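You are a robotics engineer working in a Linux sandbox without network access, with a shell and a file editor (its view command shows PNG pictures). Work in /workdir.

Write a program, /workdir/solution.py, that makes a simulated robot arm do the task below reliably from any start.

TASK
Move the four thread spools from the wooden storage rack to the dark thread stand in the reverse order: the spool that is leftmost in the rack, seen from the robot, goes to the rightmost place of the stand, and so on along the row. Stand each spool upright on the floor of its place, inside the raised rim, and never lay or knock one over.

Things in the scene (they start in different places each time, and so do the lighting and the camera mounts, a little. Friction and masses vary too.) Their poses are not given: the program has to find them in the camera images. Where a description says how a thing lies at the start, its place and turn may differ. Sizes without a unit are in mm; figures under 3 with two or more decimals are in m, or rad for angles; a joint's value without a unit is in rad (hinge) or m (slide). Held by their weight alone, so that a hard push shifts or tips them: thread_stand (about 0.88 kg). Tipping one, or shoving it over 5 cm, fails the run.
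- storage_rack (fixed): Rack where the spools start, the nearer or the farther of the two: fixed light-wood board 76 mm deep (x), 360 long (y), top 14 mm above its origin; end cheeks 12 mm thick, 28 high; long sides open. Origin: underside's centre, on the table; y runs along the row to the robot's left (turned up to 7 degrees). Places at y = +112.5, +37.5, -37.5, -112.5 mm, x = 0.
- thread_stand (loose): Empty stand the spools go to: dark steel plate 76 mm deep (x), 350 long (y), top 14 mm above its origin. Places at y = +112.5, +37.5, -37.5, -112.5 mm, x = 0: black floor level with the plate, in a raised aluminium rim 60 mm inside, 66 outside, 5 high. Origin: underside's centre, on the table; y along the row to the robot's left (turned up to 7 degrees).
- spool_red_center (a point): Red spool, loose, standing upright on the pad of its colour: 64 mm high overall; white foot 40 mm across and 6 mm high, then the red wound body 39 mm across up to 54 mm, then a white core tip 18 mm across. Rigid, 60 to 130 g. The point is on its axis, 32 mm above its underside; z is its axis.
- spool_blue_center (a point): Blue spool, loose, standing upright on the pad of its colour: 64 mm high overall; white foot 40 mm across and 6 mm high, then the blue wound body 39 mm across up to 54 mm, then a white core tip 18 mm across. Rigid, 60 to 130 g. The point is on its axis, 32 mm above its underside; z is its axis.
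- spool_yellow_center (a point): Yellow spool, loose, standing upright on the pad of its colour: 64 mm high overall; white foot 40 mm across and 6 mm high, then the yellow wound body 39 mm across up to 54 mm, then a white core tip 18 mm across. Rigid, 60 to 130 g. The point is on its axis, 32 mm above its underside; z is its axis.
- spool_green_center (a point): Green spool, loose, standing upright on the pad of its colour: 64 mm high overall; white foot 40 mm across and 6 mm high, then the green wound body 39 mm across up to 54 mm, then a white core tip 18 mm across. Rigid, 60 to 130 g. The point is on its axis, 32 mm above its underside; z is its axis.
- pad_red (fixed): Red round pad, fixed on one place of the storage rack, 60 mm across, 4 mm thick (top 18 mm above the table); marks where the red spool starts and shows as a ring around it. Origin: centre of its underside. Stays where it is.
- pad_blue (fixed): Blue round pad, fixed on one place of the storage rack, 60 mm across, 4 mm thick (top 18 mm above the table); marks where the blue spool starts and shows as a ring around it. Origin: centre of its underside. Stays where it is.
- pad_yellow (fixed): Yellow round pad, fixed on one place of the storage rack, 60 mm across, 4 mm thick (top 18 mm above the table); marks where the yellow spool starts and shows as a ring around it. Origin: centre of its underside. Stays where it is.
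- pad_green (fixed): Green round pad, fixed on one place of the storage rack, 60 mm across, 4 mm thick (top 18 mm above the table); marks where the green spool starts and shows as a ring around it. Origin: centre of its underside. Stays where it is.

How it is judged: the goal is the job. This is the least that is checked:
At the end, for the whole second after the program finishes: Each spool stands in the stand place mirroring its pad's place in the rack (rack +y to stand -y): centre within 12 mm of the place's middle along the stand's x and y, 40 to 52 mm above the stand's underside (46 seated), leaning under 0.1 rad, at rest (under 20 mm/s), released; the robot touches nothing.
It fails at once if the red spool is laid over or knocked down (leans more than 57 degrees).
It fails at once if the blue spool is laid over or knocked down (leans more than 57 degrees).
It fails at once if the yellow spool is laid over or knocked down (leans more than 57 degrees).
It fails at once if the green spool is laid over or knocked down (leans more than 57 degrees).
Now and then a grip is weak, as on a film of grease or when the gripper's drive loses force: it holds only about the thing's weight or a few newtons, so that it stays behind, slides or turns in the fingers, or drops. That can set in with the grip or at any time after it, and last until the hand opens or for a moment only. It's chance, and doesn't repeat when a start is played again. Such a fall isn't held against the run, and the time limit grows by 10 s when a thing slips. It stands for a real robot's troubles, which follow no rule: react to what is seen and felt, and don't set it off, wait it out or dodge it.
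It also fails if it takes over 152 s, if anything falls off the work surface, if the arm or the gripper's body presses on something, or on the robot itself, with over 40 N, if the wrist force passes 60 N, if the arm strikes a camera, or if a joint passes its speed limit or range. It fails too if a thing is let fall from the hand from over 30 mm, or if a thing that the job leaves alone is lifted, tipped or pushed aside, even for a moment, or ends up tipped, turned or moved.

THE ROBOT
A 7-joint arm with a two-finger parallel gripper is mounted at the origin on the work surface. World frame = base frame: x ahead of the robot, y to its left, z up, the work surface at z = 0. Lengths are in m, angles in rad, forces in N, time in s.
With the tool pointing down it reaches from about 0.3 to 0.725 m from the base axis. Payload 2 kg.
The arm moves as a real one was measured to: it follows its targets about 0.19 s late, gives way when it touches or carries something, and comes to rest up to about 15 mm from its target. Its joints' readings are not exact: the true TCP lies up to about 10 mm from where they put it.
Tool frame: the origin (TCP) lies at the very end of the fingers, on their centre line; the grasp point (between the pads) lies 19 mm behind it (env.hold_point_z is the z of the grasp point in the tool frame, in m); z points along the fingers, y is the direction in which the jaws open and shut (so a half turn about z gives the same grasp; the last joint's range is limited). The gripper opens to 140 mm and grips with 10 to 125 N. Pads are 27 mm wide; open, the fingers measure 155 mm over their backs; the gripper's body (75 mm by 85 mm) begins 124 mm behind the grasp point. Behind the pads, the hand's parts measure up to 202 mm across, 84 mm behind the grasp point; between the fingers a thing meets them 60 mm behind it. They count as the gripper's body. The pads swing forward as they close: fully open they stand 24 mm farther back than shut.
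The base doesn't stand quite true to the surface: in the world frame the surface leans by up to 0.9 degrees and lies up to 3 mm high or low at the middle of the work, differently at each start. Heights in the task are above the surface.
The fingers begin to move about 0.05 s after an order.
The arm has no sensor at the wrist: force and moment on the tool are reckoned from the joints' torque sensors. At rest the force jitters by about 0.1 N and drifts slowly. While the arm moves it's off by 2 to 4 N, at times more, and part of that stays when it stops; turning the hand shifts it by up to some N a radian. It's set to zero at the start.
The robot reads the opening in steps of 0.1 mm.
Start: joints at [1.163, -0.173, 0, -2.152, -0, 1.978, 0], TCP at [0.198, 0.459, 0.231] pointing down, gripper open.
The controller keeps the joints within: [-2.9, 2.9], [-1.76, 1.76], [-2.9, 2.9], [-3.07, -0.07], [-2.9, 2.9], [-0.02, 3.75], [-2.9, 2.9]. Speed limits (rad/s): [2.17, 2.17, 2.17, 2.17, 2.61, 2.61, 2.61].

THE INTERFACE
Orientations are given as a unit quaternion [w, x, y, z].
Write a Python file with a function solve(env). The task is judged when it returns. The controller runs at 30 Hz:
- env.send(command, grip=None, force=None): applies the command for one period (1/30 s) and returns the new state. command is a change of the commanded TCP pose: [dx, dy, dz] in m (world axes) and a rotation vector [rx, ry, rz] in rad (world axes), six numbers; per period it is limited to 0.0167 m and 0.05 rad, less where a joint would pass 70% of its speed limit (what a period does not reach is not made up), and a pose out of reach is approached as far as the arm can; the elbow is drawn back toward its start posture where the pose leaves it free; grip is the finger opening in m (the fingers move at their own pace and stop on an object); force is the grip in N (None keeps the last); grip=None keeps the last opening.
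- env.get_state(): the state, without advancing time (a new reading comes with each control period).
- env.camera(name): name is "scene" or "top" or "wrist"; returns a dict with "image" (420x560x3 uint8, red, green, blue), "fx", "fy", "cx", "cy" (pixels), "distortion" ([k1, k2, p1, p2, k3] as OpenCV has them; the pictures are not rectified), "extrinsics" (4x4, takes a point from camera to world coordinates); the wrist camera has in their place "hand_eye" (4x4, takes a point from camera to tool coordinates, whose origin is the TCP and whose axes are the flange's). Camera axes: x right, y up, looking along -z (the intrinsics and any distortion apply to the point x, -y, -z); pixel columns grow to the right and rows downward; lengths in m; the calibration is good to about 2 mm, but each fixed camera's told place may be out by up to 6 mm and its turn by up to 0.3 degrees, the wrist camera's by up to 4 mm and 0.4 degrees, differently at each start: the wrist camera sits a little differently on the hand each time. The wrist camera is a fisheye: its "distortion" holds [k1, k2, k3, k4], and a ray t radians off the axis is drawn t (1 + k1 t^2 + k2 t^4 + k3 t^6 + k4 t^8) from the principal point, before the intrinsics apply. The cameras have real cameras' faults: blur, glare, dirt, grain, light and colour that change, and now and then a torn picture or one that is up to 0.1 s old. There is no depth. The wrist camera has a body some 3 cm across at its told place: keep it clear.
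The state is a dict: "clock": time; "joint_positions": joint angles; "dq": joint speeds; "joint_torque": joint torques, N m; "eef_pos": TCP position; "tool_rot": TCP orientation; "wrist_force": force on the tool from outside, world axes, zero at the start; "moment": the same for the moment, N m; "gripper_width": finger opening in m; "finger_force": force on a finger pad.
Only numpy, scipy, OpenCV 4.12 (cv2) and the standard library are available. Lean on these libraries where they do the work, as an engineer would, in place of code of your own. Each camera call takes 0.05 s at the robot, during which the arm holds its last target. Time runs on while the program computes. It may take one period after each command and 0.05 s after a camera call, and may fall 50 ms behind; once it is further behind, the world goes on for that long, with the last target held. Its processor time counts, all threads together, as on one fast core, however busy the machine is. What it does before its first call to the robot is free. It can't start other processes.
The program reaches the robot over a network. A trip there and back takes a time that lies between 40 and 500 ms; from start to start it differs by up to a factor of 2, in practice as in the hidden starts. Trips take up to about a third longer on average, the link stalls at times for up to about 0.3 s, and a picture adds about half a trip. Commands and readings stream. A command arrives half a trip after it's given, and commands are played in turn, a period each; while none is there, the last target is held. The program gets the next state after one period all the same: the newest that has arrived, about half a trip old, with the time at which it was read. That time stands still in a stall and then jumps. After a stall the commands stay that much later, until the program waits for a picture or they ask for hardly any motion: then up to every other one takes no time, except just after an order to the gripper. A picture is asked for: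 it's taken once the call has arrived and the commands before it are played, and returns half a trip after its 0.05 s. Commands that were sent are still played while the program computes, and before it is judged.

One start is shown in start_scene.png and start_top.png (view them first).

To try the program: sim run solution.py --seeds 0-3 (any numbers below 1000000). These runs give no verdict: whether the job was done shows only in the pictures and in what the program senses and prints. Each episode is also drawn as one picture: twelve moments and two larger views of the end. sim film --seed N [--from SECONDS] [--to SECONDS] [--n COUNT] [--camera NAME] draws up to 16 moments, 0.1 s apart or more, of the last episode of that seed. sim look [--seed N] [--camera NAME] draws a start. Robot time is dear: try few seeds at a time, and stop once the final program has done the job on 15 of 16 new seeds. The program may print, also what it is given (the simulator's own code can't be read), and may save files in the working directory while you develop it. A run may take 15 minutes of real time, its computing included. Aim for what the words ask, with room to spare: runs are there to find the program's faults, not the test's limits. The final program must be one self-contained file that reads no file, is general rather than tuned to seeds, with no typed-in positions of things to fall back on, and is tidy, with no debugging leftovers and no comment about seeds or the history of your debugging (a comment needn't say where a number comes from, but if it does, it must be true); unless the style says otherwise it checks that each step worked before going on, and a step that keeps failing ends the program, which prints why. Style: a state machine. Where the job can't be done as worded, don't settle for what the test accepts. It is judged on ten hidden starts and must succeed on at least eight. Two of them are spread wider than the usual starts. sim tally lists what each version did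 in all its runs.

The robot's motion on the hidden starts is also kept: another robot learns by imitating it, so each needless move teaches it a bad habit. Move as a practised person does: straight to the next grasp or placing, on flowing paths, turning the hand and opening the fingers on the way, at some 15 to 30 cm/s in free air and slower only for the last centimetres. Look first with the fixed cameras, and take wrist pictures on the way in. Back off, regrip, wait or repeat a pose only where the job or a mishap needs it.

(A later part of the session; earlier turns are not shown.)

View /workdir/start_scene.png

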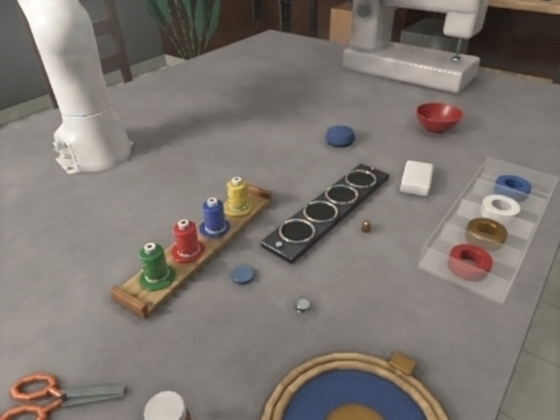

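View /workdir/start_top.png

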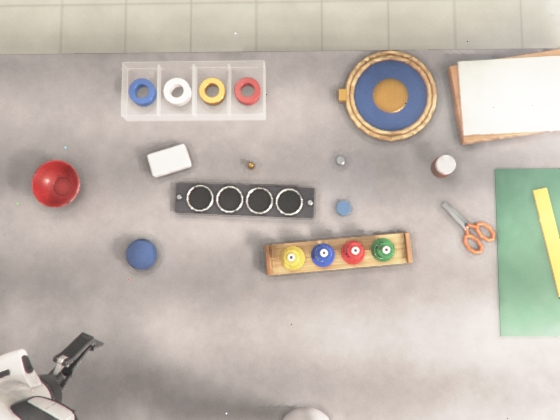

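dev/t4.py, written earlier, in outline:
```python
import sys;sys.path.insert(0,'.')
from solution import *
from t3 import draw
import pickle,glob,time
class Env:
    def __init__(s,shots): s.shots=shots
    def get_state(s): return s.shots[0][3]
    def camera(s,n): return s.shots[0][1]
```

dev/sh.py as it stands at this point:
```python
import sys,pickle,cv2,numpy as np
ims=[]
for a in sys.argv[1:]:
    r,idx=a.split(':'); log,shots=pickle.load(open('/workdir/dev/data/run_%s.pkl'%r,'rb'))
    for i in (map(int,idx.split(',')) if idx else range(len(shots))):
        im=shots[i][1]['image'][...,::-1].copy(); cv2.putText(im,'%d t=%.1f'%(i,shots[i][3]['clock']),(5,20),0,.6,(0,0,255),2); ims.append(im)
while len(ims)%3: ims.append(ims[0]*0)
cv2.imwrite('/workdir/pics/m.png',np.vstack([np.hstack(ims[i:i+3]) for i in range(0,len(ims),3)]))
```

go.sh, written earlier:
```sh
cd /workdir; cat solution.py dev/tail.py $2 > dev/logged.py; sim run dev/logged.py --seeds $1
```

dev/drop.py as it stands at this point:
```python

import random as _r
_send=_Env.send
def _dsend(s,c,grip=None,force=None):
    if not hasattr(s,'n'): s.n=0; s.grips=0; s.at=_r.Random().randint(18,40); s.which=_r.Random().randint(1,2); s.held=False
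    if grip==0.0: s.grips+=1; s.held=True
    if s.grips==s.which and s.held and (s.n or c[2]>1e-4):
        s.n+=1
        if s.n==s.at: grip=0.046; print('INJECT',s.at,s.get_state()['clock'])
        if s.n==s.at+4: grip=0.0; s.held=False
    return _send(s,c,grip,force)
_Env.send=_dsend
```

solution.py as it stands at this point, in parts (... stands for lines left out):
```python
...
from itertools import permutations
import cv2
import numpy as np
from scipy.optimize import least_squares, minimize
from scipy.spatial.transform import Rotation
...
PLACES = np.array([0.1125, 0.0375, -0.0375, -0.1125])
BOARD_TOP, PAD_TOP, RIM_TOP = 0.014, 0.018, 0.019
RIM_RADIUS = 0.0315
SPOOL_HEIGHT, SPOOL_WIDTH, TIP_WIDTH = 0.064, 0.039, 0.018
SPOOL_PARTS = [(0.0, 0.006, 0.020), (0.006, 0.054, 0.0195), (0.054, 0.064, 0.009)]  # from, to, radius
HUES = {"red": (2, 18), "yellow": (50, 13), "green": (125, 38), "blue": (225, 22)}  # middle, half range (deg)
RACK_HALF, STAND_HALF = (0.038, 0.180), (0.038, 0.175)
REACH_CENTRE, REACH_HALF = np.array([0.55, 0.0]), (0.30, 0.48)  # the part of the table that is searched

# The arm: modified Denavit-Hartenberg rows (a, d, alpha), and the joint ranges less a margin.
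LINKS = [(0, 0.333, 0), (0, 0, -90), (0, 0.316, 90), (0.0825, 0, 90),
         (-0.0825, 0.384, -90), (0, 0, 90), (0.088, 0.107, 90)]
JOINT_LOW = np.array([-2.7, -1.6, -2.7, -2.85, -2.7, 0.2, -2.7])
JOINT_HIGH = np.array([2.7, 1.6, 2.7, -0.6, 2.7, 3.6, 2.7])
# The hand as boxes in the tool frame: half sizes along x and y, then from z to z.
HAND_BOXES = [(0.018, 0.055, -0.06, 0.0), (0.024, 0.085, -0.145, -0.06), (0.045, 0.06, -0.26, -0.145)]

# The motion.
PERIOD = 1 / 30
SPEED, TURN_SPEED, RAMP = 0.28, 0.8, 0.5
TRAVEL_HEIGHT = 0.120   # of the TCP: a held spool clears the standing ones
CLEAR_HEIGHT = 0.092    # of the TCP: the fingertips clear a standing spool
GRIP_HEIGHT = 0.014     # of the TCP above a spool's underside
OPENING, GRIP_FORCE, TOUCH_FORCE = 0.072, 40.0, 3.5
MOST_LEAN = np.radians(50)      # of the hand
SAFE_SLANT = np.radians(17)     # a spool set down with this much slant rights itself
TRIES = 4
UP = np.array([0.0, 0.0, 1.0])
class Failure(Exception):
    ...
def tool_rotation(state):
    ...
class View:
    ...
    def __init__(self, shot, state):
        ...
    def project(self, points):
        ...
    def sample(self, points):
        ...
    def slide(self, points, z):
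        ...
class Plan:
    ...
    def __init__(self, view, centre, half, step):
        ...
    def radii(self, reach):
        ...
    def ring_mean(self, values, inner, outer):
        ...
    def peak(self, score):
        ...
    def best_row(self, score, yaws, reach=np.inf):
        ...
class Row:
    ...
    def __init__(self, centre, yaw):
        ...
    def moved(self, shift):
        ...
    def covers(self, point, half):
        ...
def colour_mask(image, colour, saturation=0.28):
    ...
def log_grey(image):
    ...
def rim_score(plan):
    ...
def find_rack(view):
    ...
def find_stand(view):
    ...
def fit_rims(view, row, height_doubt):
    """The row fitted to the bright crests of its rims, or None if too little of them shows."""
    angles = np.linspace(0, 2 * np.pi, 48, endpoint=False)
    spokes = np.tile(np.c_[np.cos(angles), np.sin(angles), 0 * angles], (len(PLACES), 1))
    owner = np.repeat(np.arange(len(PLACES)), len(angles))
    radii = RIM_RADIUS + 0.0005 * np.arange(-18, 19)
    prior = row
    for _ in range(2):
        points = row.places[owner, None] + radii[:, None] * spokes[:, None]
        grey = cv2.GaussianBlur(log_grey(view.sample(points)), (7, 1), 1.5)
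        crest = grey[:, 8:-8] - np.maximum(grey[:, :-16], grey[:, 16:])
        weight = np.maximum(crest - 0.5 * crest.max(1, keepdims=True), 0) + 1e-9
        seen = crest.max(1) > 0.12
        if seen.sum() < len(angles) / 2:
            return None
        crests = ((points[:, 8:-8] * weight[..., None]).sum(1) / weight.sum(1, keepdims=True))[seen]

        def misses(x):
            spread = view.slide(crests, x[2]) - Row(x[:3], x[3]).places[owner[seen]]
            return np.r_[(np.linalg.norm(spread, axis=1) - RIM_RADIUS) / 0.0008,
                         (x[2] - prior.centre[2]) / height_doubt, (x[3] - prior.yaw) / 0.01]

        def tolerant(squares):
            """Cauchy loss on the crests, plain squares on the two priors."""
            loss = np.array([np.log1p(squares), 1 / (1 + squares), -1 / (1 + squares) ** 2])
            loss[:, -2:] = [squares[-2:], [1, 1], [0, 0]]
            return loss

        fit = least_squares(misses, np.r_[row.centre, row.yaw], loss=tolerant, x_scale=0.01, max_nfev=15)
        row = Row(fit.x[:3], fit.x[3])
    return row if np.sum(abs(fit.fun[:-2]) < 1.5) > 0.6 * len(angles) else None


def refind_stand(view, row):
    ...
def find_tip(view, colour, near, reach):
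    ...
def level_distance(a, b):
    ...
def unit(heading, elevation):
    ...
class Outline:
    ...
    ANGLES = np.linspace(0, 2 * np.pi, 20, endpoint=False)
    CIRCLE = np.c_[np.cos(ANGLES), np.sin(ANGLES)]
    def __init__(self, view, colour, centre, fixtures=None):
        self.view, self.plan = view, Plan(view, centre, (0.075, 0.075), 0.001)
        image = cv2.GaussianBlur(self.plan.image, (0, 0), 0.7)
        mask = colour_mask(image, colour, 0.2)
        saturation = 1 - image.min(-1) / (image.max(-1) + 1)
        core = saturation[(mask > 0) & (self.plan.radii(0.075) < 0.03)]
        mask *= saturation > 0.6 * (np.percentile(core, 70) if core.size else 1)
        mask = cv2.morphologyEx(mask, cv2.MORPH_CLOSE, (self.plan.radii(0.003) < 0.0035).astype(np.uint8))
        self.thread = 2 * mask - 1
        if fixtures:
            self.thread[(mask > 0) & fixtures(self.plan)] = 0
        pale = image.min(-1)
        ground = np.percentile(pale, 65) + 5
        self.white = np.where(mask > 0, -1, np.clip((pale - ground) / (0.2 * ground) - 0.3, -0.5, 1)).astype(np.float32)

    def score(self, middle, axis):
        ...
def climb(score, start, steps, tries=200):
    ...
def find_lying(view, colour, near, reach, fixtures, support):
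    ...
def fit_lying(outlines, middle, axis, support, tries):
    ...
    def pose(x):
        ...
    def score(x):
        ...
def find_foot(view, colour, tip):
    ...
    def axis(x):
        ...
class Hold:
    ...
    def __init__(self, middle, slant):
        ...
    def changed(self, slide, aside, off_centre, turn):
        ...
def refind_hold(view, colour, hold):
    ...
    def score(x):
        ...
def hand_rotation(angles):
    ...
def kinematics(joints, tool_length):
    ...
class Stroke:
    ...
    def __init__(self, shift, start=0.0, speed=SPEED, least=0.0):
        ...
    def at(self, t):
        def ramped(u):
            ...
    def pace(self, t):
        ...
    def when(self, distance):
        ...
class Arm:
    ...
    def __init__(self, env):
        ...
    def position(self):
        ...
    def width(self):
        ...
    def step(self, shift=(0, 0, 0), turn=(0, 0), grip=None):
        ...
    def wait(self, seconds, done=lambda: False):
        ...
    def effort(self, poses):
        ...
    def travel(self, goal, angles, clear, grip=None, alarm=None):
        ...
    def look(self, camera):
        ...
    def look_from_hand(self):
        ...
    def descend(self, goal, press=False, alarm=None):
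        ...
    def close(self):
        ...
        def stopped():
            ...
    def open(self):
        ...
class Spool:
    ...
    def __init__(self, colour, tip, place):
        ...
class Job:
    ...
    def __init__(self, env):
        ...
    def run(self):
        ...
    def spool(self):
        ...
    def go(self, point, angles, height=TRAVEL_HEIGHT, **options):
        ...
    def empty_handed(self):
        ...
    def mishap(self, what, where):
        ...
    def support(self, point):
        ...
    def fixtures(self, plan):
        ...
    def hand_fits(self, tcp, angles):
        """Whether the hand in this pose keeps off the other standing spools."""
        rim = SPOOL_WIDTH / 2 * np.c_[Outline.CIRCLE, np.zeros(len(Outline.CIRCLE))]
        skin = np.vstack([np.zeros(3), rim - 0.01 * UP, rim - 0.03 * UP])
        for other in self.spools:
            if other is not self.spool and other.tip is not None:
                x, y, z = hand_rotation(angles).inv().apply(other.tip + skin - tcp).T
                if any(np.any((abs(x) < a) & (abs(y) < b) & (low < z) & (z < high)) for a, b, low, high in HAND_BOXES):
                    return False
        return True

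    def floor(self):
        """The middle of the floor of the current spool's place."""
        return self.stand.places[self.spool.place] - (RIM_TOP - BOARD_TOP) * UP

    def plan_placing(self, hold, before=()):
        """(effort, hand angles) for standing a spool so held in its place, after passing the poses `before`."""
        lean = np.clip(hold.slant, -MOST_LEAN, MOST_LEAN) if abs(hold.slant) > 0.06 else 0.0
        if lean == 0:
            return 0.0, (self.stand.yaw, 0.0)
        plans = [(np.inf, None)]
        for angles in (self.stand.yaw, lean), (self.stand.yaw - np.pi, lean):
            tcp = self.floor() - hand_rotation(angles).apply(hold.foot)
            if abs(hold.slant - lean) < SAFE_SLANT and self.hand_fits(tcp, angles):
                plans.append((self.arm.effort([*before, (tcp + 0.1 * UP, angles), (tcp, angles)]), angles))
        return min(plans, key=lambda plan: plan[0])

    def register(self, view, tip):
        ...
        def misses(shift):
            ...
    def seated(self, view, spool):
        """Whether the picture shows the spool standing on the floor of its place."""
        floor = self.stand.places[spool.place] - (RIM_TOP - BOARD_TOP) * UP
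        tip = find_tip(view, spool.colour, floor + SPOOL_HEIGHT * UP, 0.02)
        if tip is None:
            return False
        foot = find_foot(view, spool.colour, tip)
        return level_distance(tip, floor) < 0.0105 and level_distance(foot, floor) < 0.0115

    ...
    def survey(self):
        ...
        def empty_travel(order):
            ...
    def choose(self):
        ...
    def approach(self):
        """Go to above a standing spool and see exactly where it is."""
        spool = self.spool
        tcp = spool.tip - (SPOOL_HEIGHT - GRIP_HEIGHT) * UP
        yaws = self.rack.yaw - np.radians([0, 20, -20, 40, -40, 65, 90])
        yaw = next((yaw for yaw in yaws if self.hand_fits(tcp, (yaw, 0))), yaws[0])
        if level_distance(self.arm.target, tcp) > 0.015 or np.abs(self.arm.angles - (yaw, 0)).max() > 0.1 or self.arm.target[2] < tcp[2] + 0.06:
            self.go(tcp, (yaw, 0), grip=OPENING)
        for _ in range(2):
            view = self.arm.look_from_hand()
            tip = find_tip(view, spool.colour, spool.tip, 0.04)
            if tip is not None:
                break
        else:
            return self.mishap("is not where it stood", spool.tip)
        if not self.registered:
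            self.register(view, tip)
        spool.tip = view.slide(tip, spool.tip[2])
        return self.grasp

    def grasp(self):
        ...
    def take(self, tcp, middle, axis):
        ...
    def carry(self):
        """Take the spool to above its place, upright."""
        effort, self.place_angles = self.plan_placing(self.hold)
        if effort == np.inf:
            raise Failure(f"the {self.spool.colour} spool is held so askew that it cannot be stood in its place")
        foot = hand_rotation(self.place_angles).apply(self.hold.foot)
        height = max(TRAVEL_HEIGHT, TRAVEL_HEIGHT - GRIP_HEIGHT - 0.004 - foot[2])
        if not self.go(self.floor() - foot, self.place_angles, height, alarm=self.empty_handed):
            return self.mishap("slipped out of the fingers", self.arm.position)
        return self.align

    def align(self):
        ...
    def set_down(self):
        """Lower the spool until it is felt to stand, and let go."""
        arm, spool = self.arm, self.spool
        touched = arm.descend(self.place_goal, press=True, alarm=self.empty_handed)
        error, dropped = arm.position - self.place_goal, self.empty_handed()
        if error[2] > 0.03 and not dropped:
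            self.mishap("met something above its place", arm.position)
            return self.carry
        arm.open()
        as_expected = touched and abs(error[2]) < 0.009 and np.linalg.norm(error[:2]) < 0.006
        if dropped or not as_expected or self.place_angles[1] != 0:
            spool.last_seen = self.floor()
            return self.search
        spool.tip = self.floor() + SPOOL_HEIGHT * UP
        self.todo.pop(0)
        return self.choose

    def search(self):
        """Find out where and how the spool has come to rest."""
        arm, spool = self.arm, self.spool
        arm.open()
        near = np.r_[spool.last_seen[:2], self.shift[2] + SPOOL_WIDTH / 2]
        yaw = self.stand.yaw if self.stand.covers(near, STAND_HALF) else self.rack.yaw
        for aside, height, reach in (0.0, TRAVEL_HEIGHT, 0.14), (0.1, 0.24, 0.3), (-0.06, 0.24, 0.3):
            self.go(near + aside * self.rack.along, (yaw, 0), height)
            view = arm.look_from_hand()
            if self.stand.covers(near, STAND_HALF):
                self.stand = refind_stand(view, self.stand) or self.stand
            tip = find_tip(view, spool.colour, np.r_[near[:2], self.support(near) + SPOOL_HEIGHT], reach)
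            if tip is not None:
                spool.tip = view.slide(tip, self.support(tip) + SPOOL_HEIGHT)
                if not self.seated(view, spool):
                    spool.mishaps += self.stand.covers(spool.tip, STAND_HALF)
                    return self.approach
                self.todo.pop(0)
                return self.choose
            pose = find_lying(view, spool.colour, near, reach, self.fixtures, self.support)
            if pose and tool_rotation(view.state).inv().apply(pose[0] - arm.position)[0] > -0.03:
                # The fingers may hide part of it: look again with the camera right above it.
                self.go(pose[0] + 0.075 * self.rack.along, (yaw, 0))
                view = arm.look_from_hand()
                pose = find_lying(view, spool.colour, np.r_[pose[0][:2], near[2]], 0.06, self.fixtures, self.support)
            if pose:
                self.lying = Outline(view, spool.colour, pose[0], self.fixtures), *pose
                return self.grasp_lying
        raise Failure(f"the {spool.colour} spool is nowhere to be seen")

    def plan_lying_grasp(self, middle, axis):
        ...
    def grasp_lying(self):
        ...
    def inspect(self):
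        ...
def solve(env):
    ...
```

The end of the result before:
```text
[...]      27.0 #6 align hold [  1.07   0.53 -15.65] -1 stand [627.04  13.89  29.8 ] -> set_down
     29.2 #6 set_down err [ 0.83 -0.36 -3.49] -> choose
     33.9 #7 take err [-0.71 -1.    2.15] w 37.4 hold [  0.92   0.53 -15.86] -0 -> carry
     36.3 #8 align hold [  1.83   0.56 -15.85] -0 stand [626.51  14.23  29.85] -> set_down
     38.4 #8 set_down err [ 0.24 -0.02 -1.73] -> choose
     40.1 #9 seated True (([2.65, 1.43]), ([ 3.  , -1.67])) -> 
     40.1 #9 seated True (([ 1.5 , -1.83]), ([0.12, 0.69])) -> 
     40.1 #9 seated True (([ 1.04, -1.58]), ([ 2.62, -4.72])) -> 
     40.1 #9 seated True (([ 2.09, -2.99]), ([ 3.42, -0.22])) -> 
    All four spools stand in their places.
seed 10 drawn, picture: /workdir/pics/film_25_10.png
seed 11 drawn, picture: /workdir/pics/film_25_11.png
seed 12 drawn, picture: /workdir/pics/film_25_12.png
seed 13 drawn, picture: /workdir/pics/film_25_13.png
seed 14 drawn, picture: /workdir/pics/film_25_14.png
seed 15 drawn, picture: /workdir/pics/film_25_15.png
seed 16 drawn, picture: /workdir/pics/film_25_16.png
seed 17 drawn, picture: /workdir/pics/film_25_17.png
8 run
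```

```bash
cd /workdir; python3 - <<'E'
s=open('solution.py').read()
s=s.replace('''        saturation = 1 - image.min(-1) / (image.max(-1) + 1)
        core = saturation[(mask > 0) & (self.plan.radii(0.075) < 0.03)]
        mask *= saturation > 0.6 * (np.percentile(core, 70) if core.size else 1)
''','''        core = (mask > 0) & (self.plan.radii(0.075) < 0.03)
        chroma = np.ptp(image, axis=-1)
        for strength, share in (chroma, 0.25), (chroma / (image.max(-1) + 10), 0.6):
            mask *= strength > share * np.percentile(strength[core] if core.any() else strength, 70)
''')
s=s.replace("abs(error[2]) < 0.009","-0.013 < error[2] < 0.008")
s=s.replace('''# The hand as boxes in the tool frame: half sizes along x and y, then from z to z.
HAND_BOXES = [(0.018, 0.055, -0.06, 0.0), (0.024, 0.085, -0.145, -0.06), (0.045, 0.06, -0.26, -0.145)]''','''# The half-open hand's outline: distance behind the TCP, half size along the tool's x and along its y.
HAND = np.array([(0.0, 0.017, 0.05), (0.05, 0.018, 0.062), (0.1, 0.024, 0.09), (0.14, 0.043, 0.07), (0.3, 0.1, 0.06)])''')
s=s.replace('''                if any(np.any((abs(x) < a) & (abs(y) < b) & (low < z) & (z < high)) for a, b, low, high in HAND_BOXES):
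''','''                half_x, half_y = (np.interp(-z, HAND[:, 0], half, left=0) for half in HAND.T[1:])
                if np.any((abs(x) < half_x) & (abs(y) < half_y)):
''')
a=s.index("        tcp = spool.tip - (SPOOL_HEIGHT - GRIP_HEIGHT) * UP\n        yaws"); b=s.index("        for _ in range(2):\n            view = self.arm.look_from_hand()\n            tip")
s=s[:a]+"        self.go(spool.tip, (self.grasp_yaw(), 0), grip=OPENING)\n"+s[b:]
s=s.replace('''    def floor(self):
        """The middle of the floor of the current spool's place."""
        return self.stand.places[self.spool.place] - (RIM_TOP - BOARD_TOP) * UP
''','''    def grasp_yaw(self):
        """Jaws across the row, or turned as little as it takes to keep them off the other spools."""
        tcp = self.spool.tip - (SPOOL_HEIGHT - GRIP_HEIGHT) * UP
        yaws = self.row_at(tcp).yaw - np.radians([0, 20, -20, 40, -40, 65, 90])
        return next((yaw for yaw in yaws if self.hand_fits(tcp, (yaw, 0))), yaws[0])

    def row_at(self, point):
        return self.stand if self.stand.covers(point, STAND_HALF) else self.rack

    def floor(self, spool):
        """The middle of the floor of the spool's place."""
        return self.stand.places[spool.place] - (RIM_TOP - BOARD_TOP) * UP
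''')
s=s.replace("self.floor()","self.floor(self.spool)")
s=s.replace("floor = self.stand.places[spool.place] - (RIM_TOP - BOARD_TOP) * UP\n        tip","floor = self.floor(spool)\n        tip")
s=s.replace("spool.last_seen = self.floor(self.spool)","spool.last_seen = self.floor(spool)").replace("spool.tip = self.floor(self.spool)","spool.tip = self.floor(spool)")
s=s.replace("yaw = self.stand.yaw if self.stand.covers(near, STAND_HALF) else self.rack.yaw","yaw = self.row_at(near).yaw")
s=s.replace('''                if not self.seated(view, spool):
                    spool.mishaps += self.stand.covers(spool.tip, STAND_HALF)
                    return self.approach
                self.todo.pop(0)
                return self.choose
''','''                if self.seated(view, spool):
                    self.todo.pop(0)
                    return self.choose
                right_above = level_distance(spool.tip, arm.position) < 0.02 and self.grasp_yaw() == yaw
                return self.grasp if right_above else self.approach
''')
s=s.replace('''        if dropped or not as_expected or self.place_angles[1] != 0:
            spool.last_seen = self.floor(spool)
            return self.search
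''','''        if dropped or not as_expected or self.place_angles[1] != 0:
            return self.mishap("may not stand firmly", self.floor(spool))
''')
open('solution.py','w').write(s)
E
cat > dev/t5.py <<'E'
import sys;sys.path.insert(0,'dev')
from t4 import *
for f in sorted(glob.glob('dev/data/run_21[79]*')):
    j,log,shots=job(f[13:-4]); v=View(shots[-1][1],shots[-1][3]); j.stand=refind_stand(v,j.stand); o=[]
    for s in j.spools:
        f=j.floor(s); tip=find_tip(v,s.colour,f+.064*UP,.02); o+=list((find_foot(v,s.colour,tip)-tip)[:2]*1e3)
    print(np.array(o))
E
python3 dev/t5.py; sed -i 's/randint(18,40)/randint(22,48)/' dev/drop.py; bash dev/go.sh 4-7 dev/drop.py | grep -v "seated True\|drawn"
```

```text
[ 0.2 -0.6  0.8 -0.4  1.   0.6  1.   1.7]
[ 0.   0.   0.5  0.2  0.4  1.1 -0.1  0.3]
[ 0.1 -0.4  0.8  1.1  0.1  0.8  0.6  1.6]
[ 1.5 -1.1  1.7 -1.7  0.3  1.1  0.1  1.6]
[ 2.1 -0.2  1.6  1.   1.6  0.5  0.1  2. ]
[ 0.9 -0.2  0.3  0.8  2.   1.7  1.   1.9]
[-1.5  1.   0.6  0.3  0.1  0.9 -0.3  1.3]
[ 0.8 -3.9 -1.4  2.6  1.3 -1.1  1.4  2.7]
seed 4: ran (62.44 s, 0.7 s of it while the program computed)
  peaks (forces smoothed over 0.04 s; joint_speed as a share of its limit): {'wrist_N': 9.25, 'joint_speed': 0.48}
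  printed:
    /workdir/dev/data/run_22203816186.pkl
      3.8 #1 register [ 7.94 -6.33  4.76] trip 0.19 -> 
      6.2 #1 take err [-0.71  1.68  2.14] w 37.5 hold [ -1.59   0.   -15.88] 1 -> carry
      8.9 #2 align hold [ -2.19   0.09 -15.9 ] 1 stand [463.13 -32.21  23.41] -> set_down
     11.0 #2 set_down err [-0.23 -2.67  0.09] -> choose
     15.6 #3 take err [-0.36 -1.14  2.05] w 37.5 hold [  1.04   0.09 -15.95] -0 -> carry
    INJECT 23 16.3333
    The red spool slipped out of the fingers.
     20.9 #5 search [ 797.03 -135.24   24.08] [-1.   -0.02 -0.06] -> grasp_lying
     20.9 #5 plan_lying_grasp [-88.71  45.  ] -> 
     27.9 #6 take err [ 9.51 -3.04 -0.11] w 36.8 hold [ -6.62   0.09 -14.7 ] -45 -> carry
     33.8 #7 align hold [ -7.15   0.52 -11.38] -42 stand [464.84 -30.31  26.08] -> set_down
    The red spool may not stand firmly.
     36.1 #7 set_down err [-2.5  -2.58 -0.72] -> search
     39.8 #8 search [ 797.03 -135.24   24.08] [-1.   -0.02 -0.06] -> choose
     43.9 #9 take err [-0.27  1.89  2.11] w 37.5 hold [ -1.88   0.09 -15.9 ] 0 -> carry
     46.3 #10 align hold [ -2.11   0.04 -15.9 ] 0 stand [463.52 -31.92  23.99] -> set_down
     48.5 #10 set_down err [ 1.1  -0.98 -1.1 ] -> choose
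     53.2 #11 take err [-0.31  0.63  1.66] w 37.5 hold [ -0.74   0.04 -16.34] -0 -> carry
     56.2 #12 align hold [ -0.65  -0.01 -16.34] -0 stand [463.63 -30.57  24.1 ] -> set_down
     58.5 #12 set_down err [ 1.2   2.78 -2.36] -> choose
    All four spools stand in their places.
seed 5: ran (37.33 s, 0.54 s of it while the program computed)
  peaks (forces smoothed over 0.04 s; joint_speed as a share of its limit): {'wrist_N': 9.03, 'joint_speed': 0.37}
  printed:
    /workdir/dev/data/run_22203717904.pkl
      3.9 #1 register [ 5.62 -4.7   4.11] trip 0.25 -> 
      6.0 #1 take err [0.38 3.08 2.51] w 37.4 hold [ -3.04   0.   -15.5 ] 0 -> carry
      8.4 #2 align hold [ -3.21  -0.89 -15.48] 0 stand [460.83 159.81  23.69] -> set_down
     10.6 #2 set_down err [ 1.43  0.97 -2.04] -> choose
     15.4 #3 take err [0.64 0.35 1.77] w 37.4 hold [ -0.6   -0.89 -16.21] -1 -> carry
    INJECT 41 16.7667
    The red spool slipped out of the fingers.
     20.9 #5 search [537.28 203.75  24.13] [ 0.65  0.76 -0.08] -> grasp_lying
     20.9 #5 plan_lying_grasp [-40.42 -35.  ] -> 
     26.2 #6 take err [ 0.53 -1.97  3.19] w 36.4 hold [ 2.73 -0.89 -6.09] 58 -> carry
    Stopped: the wrist camera does not show the stand and the red spool
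seed 6: ran (64.64 s, 1.13 s of it while the program computed)
  peaks (forces smoothed over 0.04 s; joint_speed as a share of its limit): {'wrist_N': 8.11, 'joint_speed': 0.47}
  printed:
    /workdir/dev/data/run_22203378477.pkl
      3.8 #1 register [ 5.51 -0.48  7.96] trip 0.31 -> 
      5.9 #1 take err [1.38 0.85 1.09] w 37.4 hold [ -1.1    0.   -16.88] -1 -> carry
      8.6 #2 align hold [ -0.59  -1.27 -16.9 ] -1 stand [671.66  48.39  29.77] -> set_down
     10.9 #2 set_down err [ 0.78  2.14 -3.21] -> choose
     15.7 #3 take err [0.93 0.63 2.85] w 37.4 hold [ -0.48  -1.27 -15.15] 1 -> carry
    INJECT 43 17.05
    The green spool slipped out of the fingers.
     18.4 #4 align hold [ -0.48  -1.27 -15.15] 1 stand [671.66  48.39  29.77] -> search
     23.8 #7 search [744.07 168.15  24.38] [-0.75 -0.66 -0.05] -> grasp_lying
     23.8 #7 plan_lying_grasp [-48.9  45. ] -> 
     30.3 #8 take err [2.97 0.5  8.07] w 37.6 hold [-7.52 -1.27 -4.08] -43 -> carry
     35.4 #9 align hold [-1.16 -3.35  0.81] -43 stand [676.52  50.79  29.88] -> set_down
    The green spool may not stand firmly.
     37.6 #9 set_down err [-2.54 -4.21  0.88] -> search
     41.2 #10 search [744.07 168.15  24.38] [-0.75 -0.66 -0.05] -> choose
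     45.5 #11 take err [ 0.39 -0.21  2.67] w 37.4 hold [  0.23  -1.27 -15.32] 0 -> carry
     47.9 #12 align hold [  1.7   -1.11 -15.32] 0 stand [675.31  46.69  29.98] -> set_down
     50.2 #12 set_down err [-0.12  0.08 -6.12] -> choose
     55.1 #13 take err [0.34 0.44 3.04] w 37.2 hold [ -0.39  -1.11 -14.95] 0 -> carry
     58.1 #14 align hold [  0.2   -0.9  -14.94] 0 stand [675.06  47.24  31.26] -> set_down
     60.6 #14 set_down err [ 1.01 -1.4  -7.85] -> choose
    All four spools stand in their places.
seed 7: ran (62.63 s, 0.72 s of it while the program computed)
  peaks (forces smoothed over 0.04 s; joint_speed as a share of its limit): {'wrist_N': 10.3, 'joint_speed': 0.5}
  printed:
    /workdir/dev/data/run_22203658474.pkl
      4.0 #1 register [ 4.68 -0.08  9.19] trip 0.29 -> 
      6.2 #1 take err [-0.77 -0.01  1.95] w 37.5 hold [  0.15   0.   -16.05] 0 -> carry
    INJECT 44 7.7083
    The red spool slipped out of the fingers.
     12.8 #3 search [566.4  -15.86  24.58] [ 0.2   0.97 -0.13] -> grasp_lying
     12.8 #3 plan_lying_grasp [-11.86 -45.  ] -> 
     18.6 #4 take err [-0.05 -1.93  6.32] w 36.0 hold [ 5.78  0.   -4.91] 46 -> carry
     23.6 #5 align hold [ 9.24 -1.6  -5.82] 51 stand [499.41 -24.9   25.08] -> set_down
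    The red spool may not stand firmly.
     25.8 #5 set_down err [ 0.48  1.06 -3.48] -> search
     29.5 #6 search [566.4  -15.86  24.58] [ 0.2   0.97 -0.13] -> choose
     33.9 #7 take err [-0.71 -2.28  2.07] w 37.4 hold [  2.27   0.   -15.94] -0 -> carry
     36.8 #8 align hold [  3.27   0.82 -15.97] -0 stand [501.42 -20.33  24.64] -> set_down
     38.9 #8 set_down err [0.4  1.36 1.58] -> choose
     44.0 #9 take err [-0.83 -1.36  2.05] w 37.4 hold [  1.2    0.82 -15.98] -1 -> carry
     46.8 #10 align hold [  1.75   0.73 -15.97] -1 stand [501.38 -21.13  25.87] -> set_down
     49.1 #10 set_down err [ 0.99 -0.7  -3.24] -> choose
     53.9 #11 take err [-0.79  0.29  2.37] w 37.4 hold [ -0.24   0.73 -15.64] 0 -> carry
     56.6 #12 align hold [  0.19   0.86 -15.64] 0 stand [501.55 -20.19  24.72] -> set_down
     58.9 #12 set_down err [ 1.19  0.75 -0.42] -> choose
    All four spools stand in their places.
4 run
```

```bash
cd /workdir; python3 dev/sh.py 22203717904:4,5,6,7,8,9 22203816186:5,6,7 22203658474:4,5,6; sim film --seed 7 --from 7 --to 30 --n 16 --camera scene
```

View /workdir/pics/m.png

```text
picture: /workdir/pics/part_0_7.png
```

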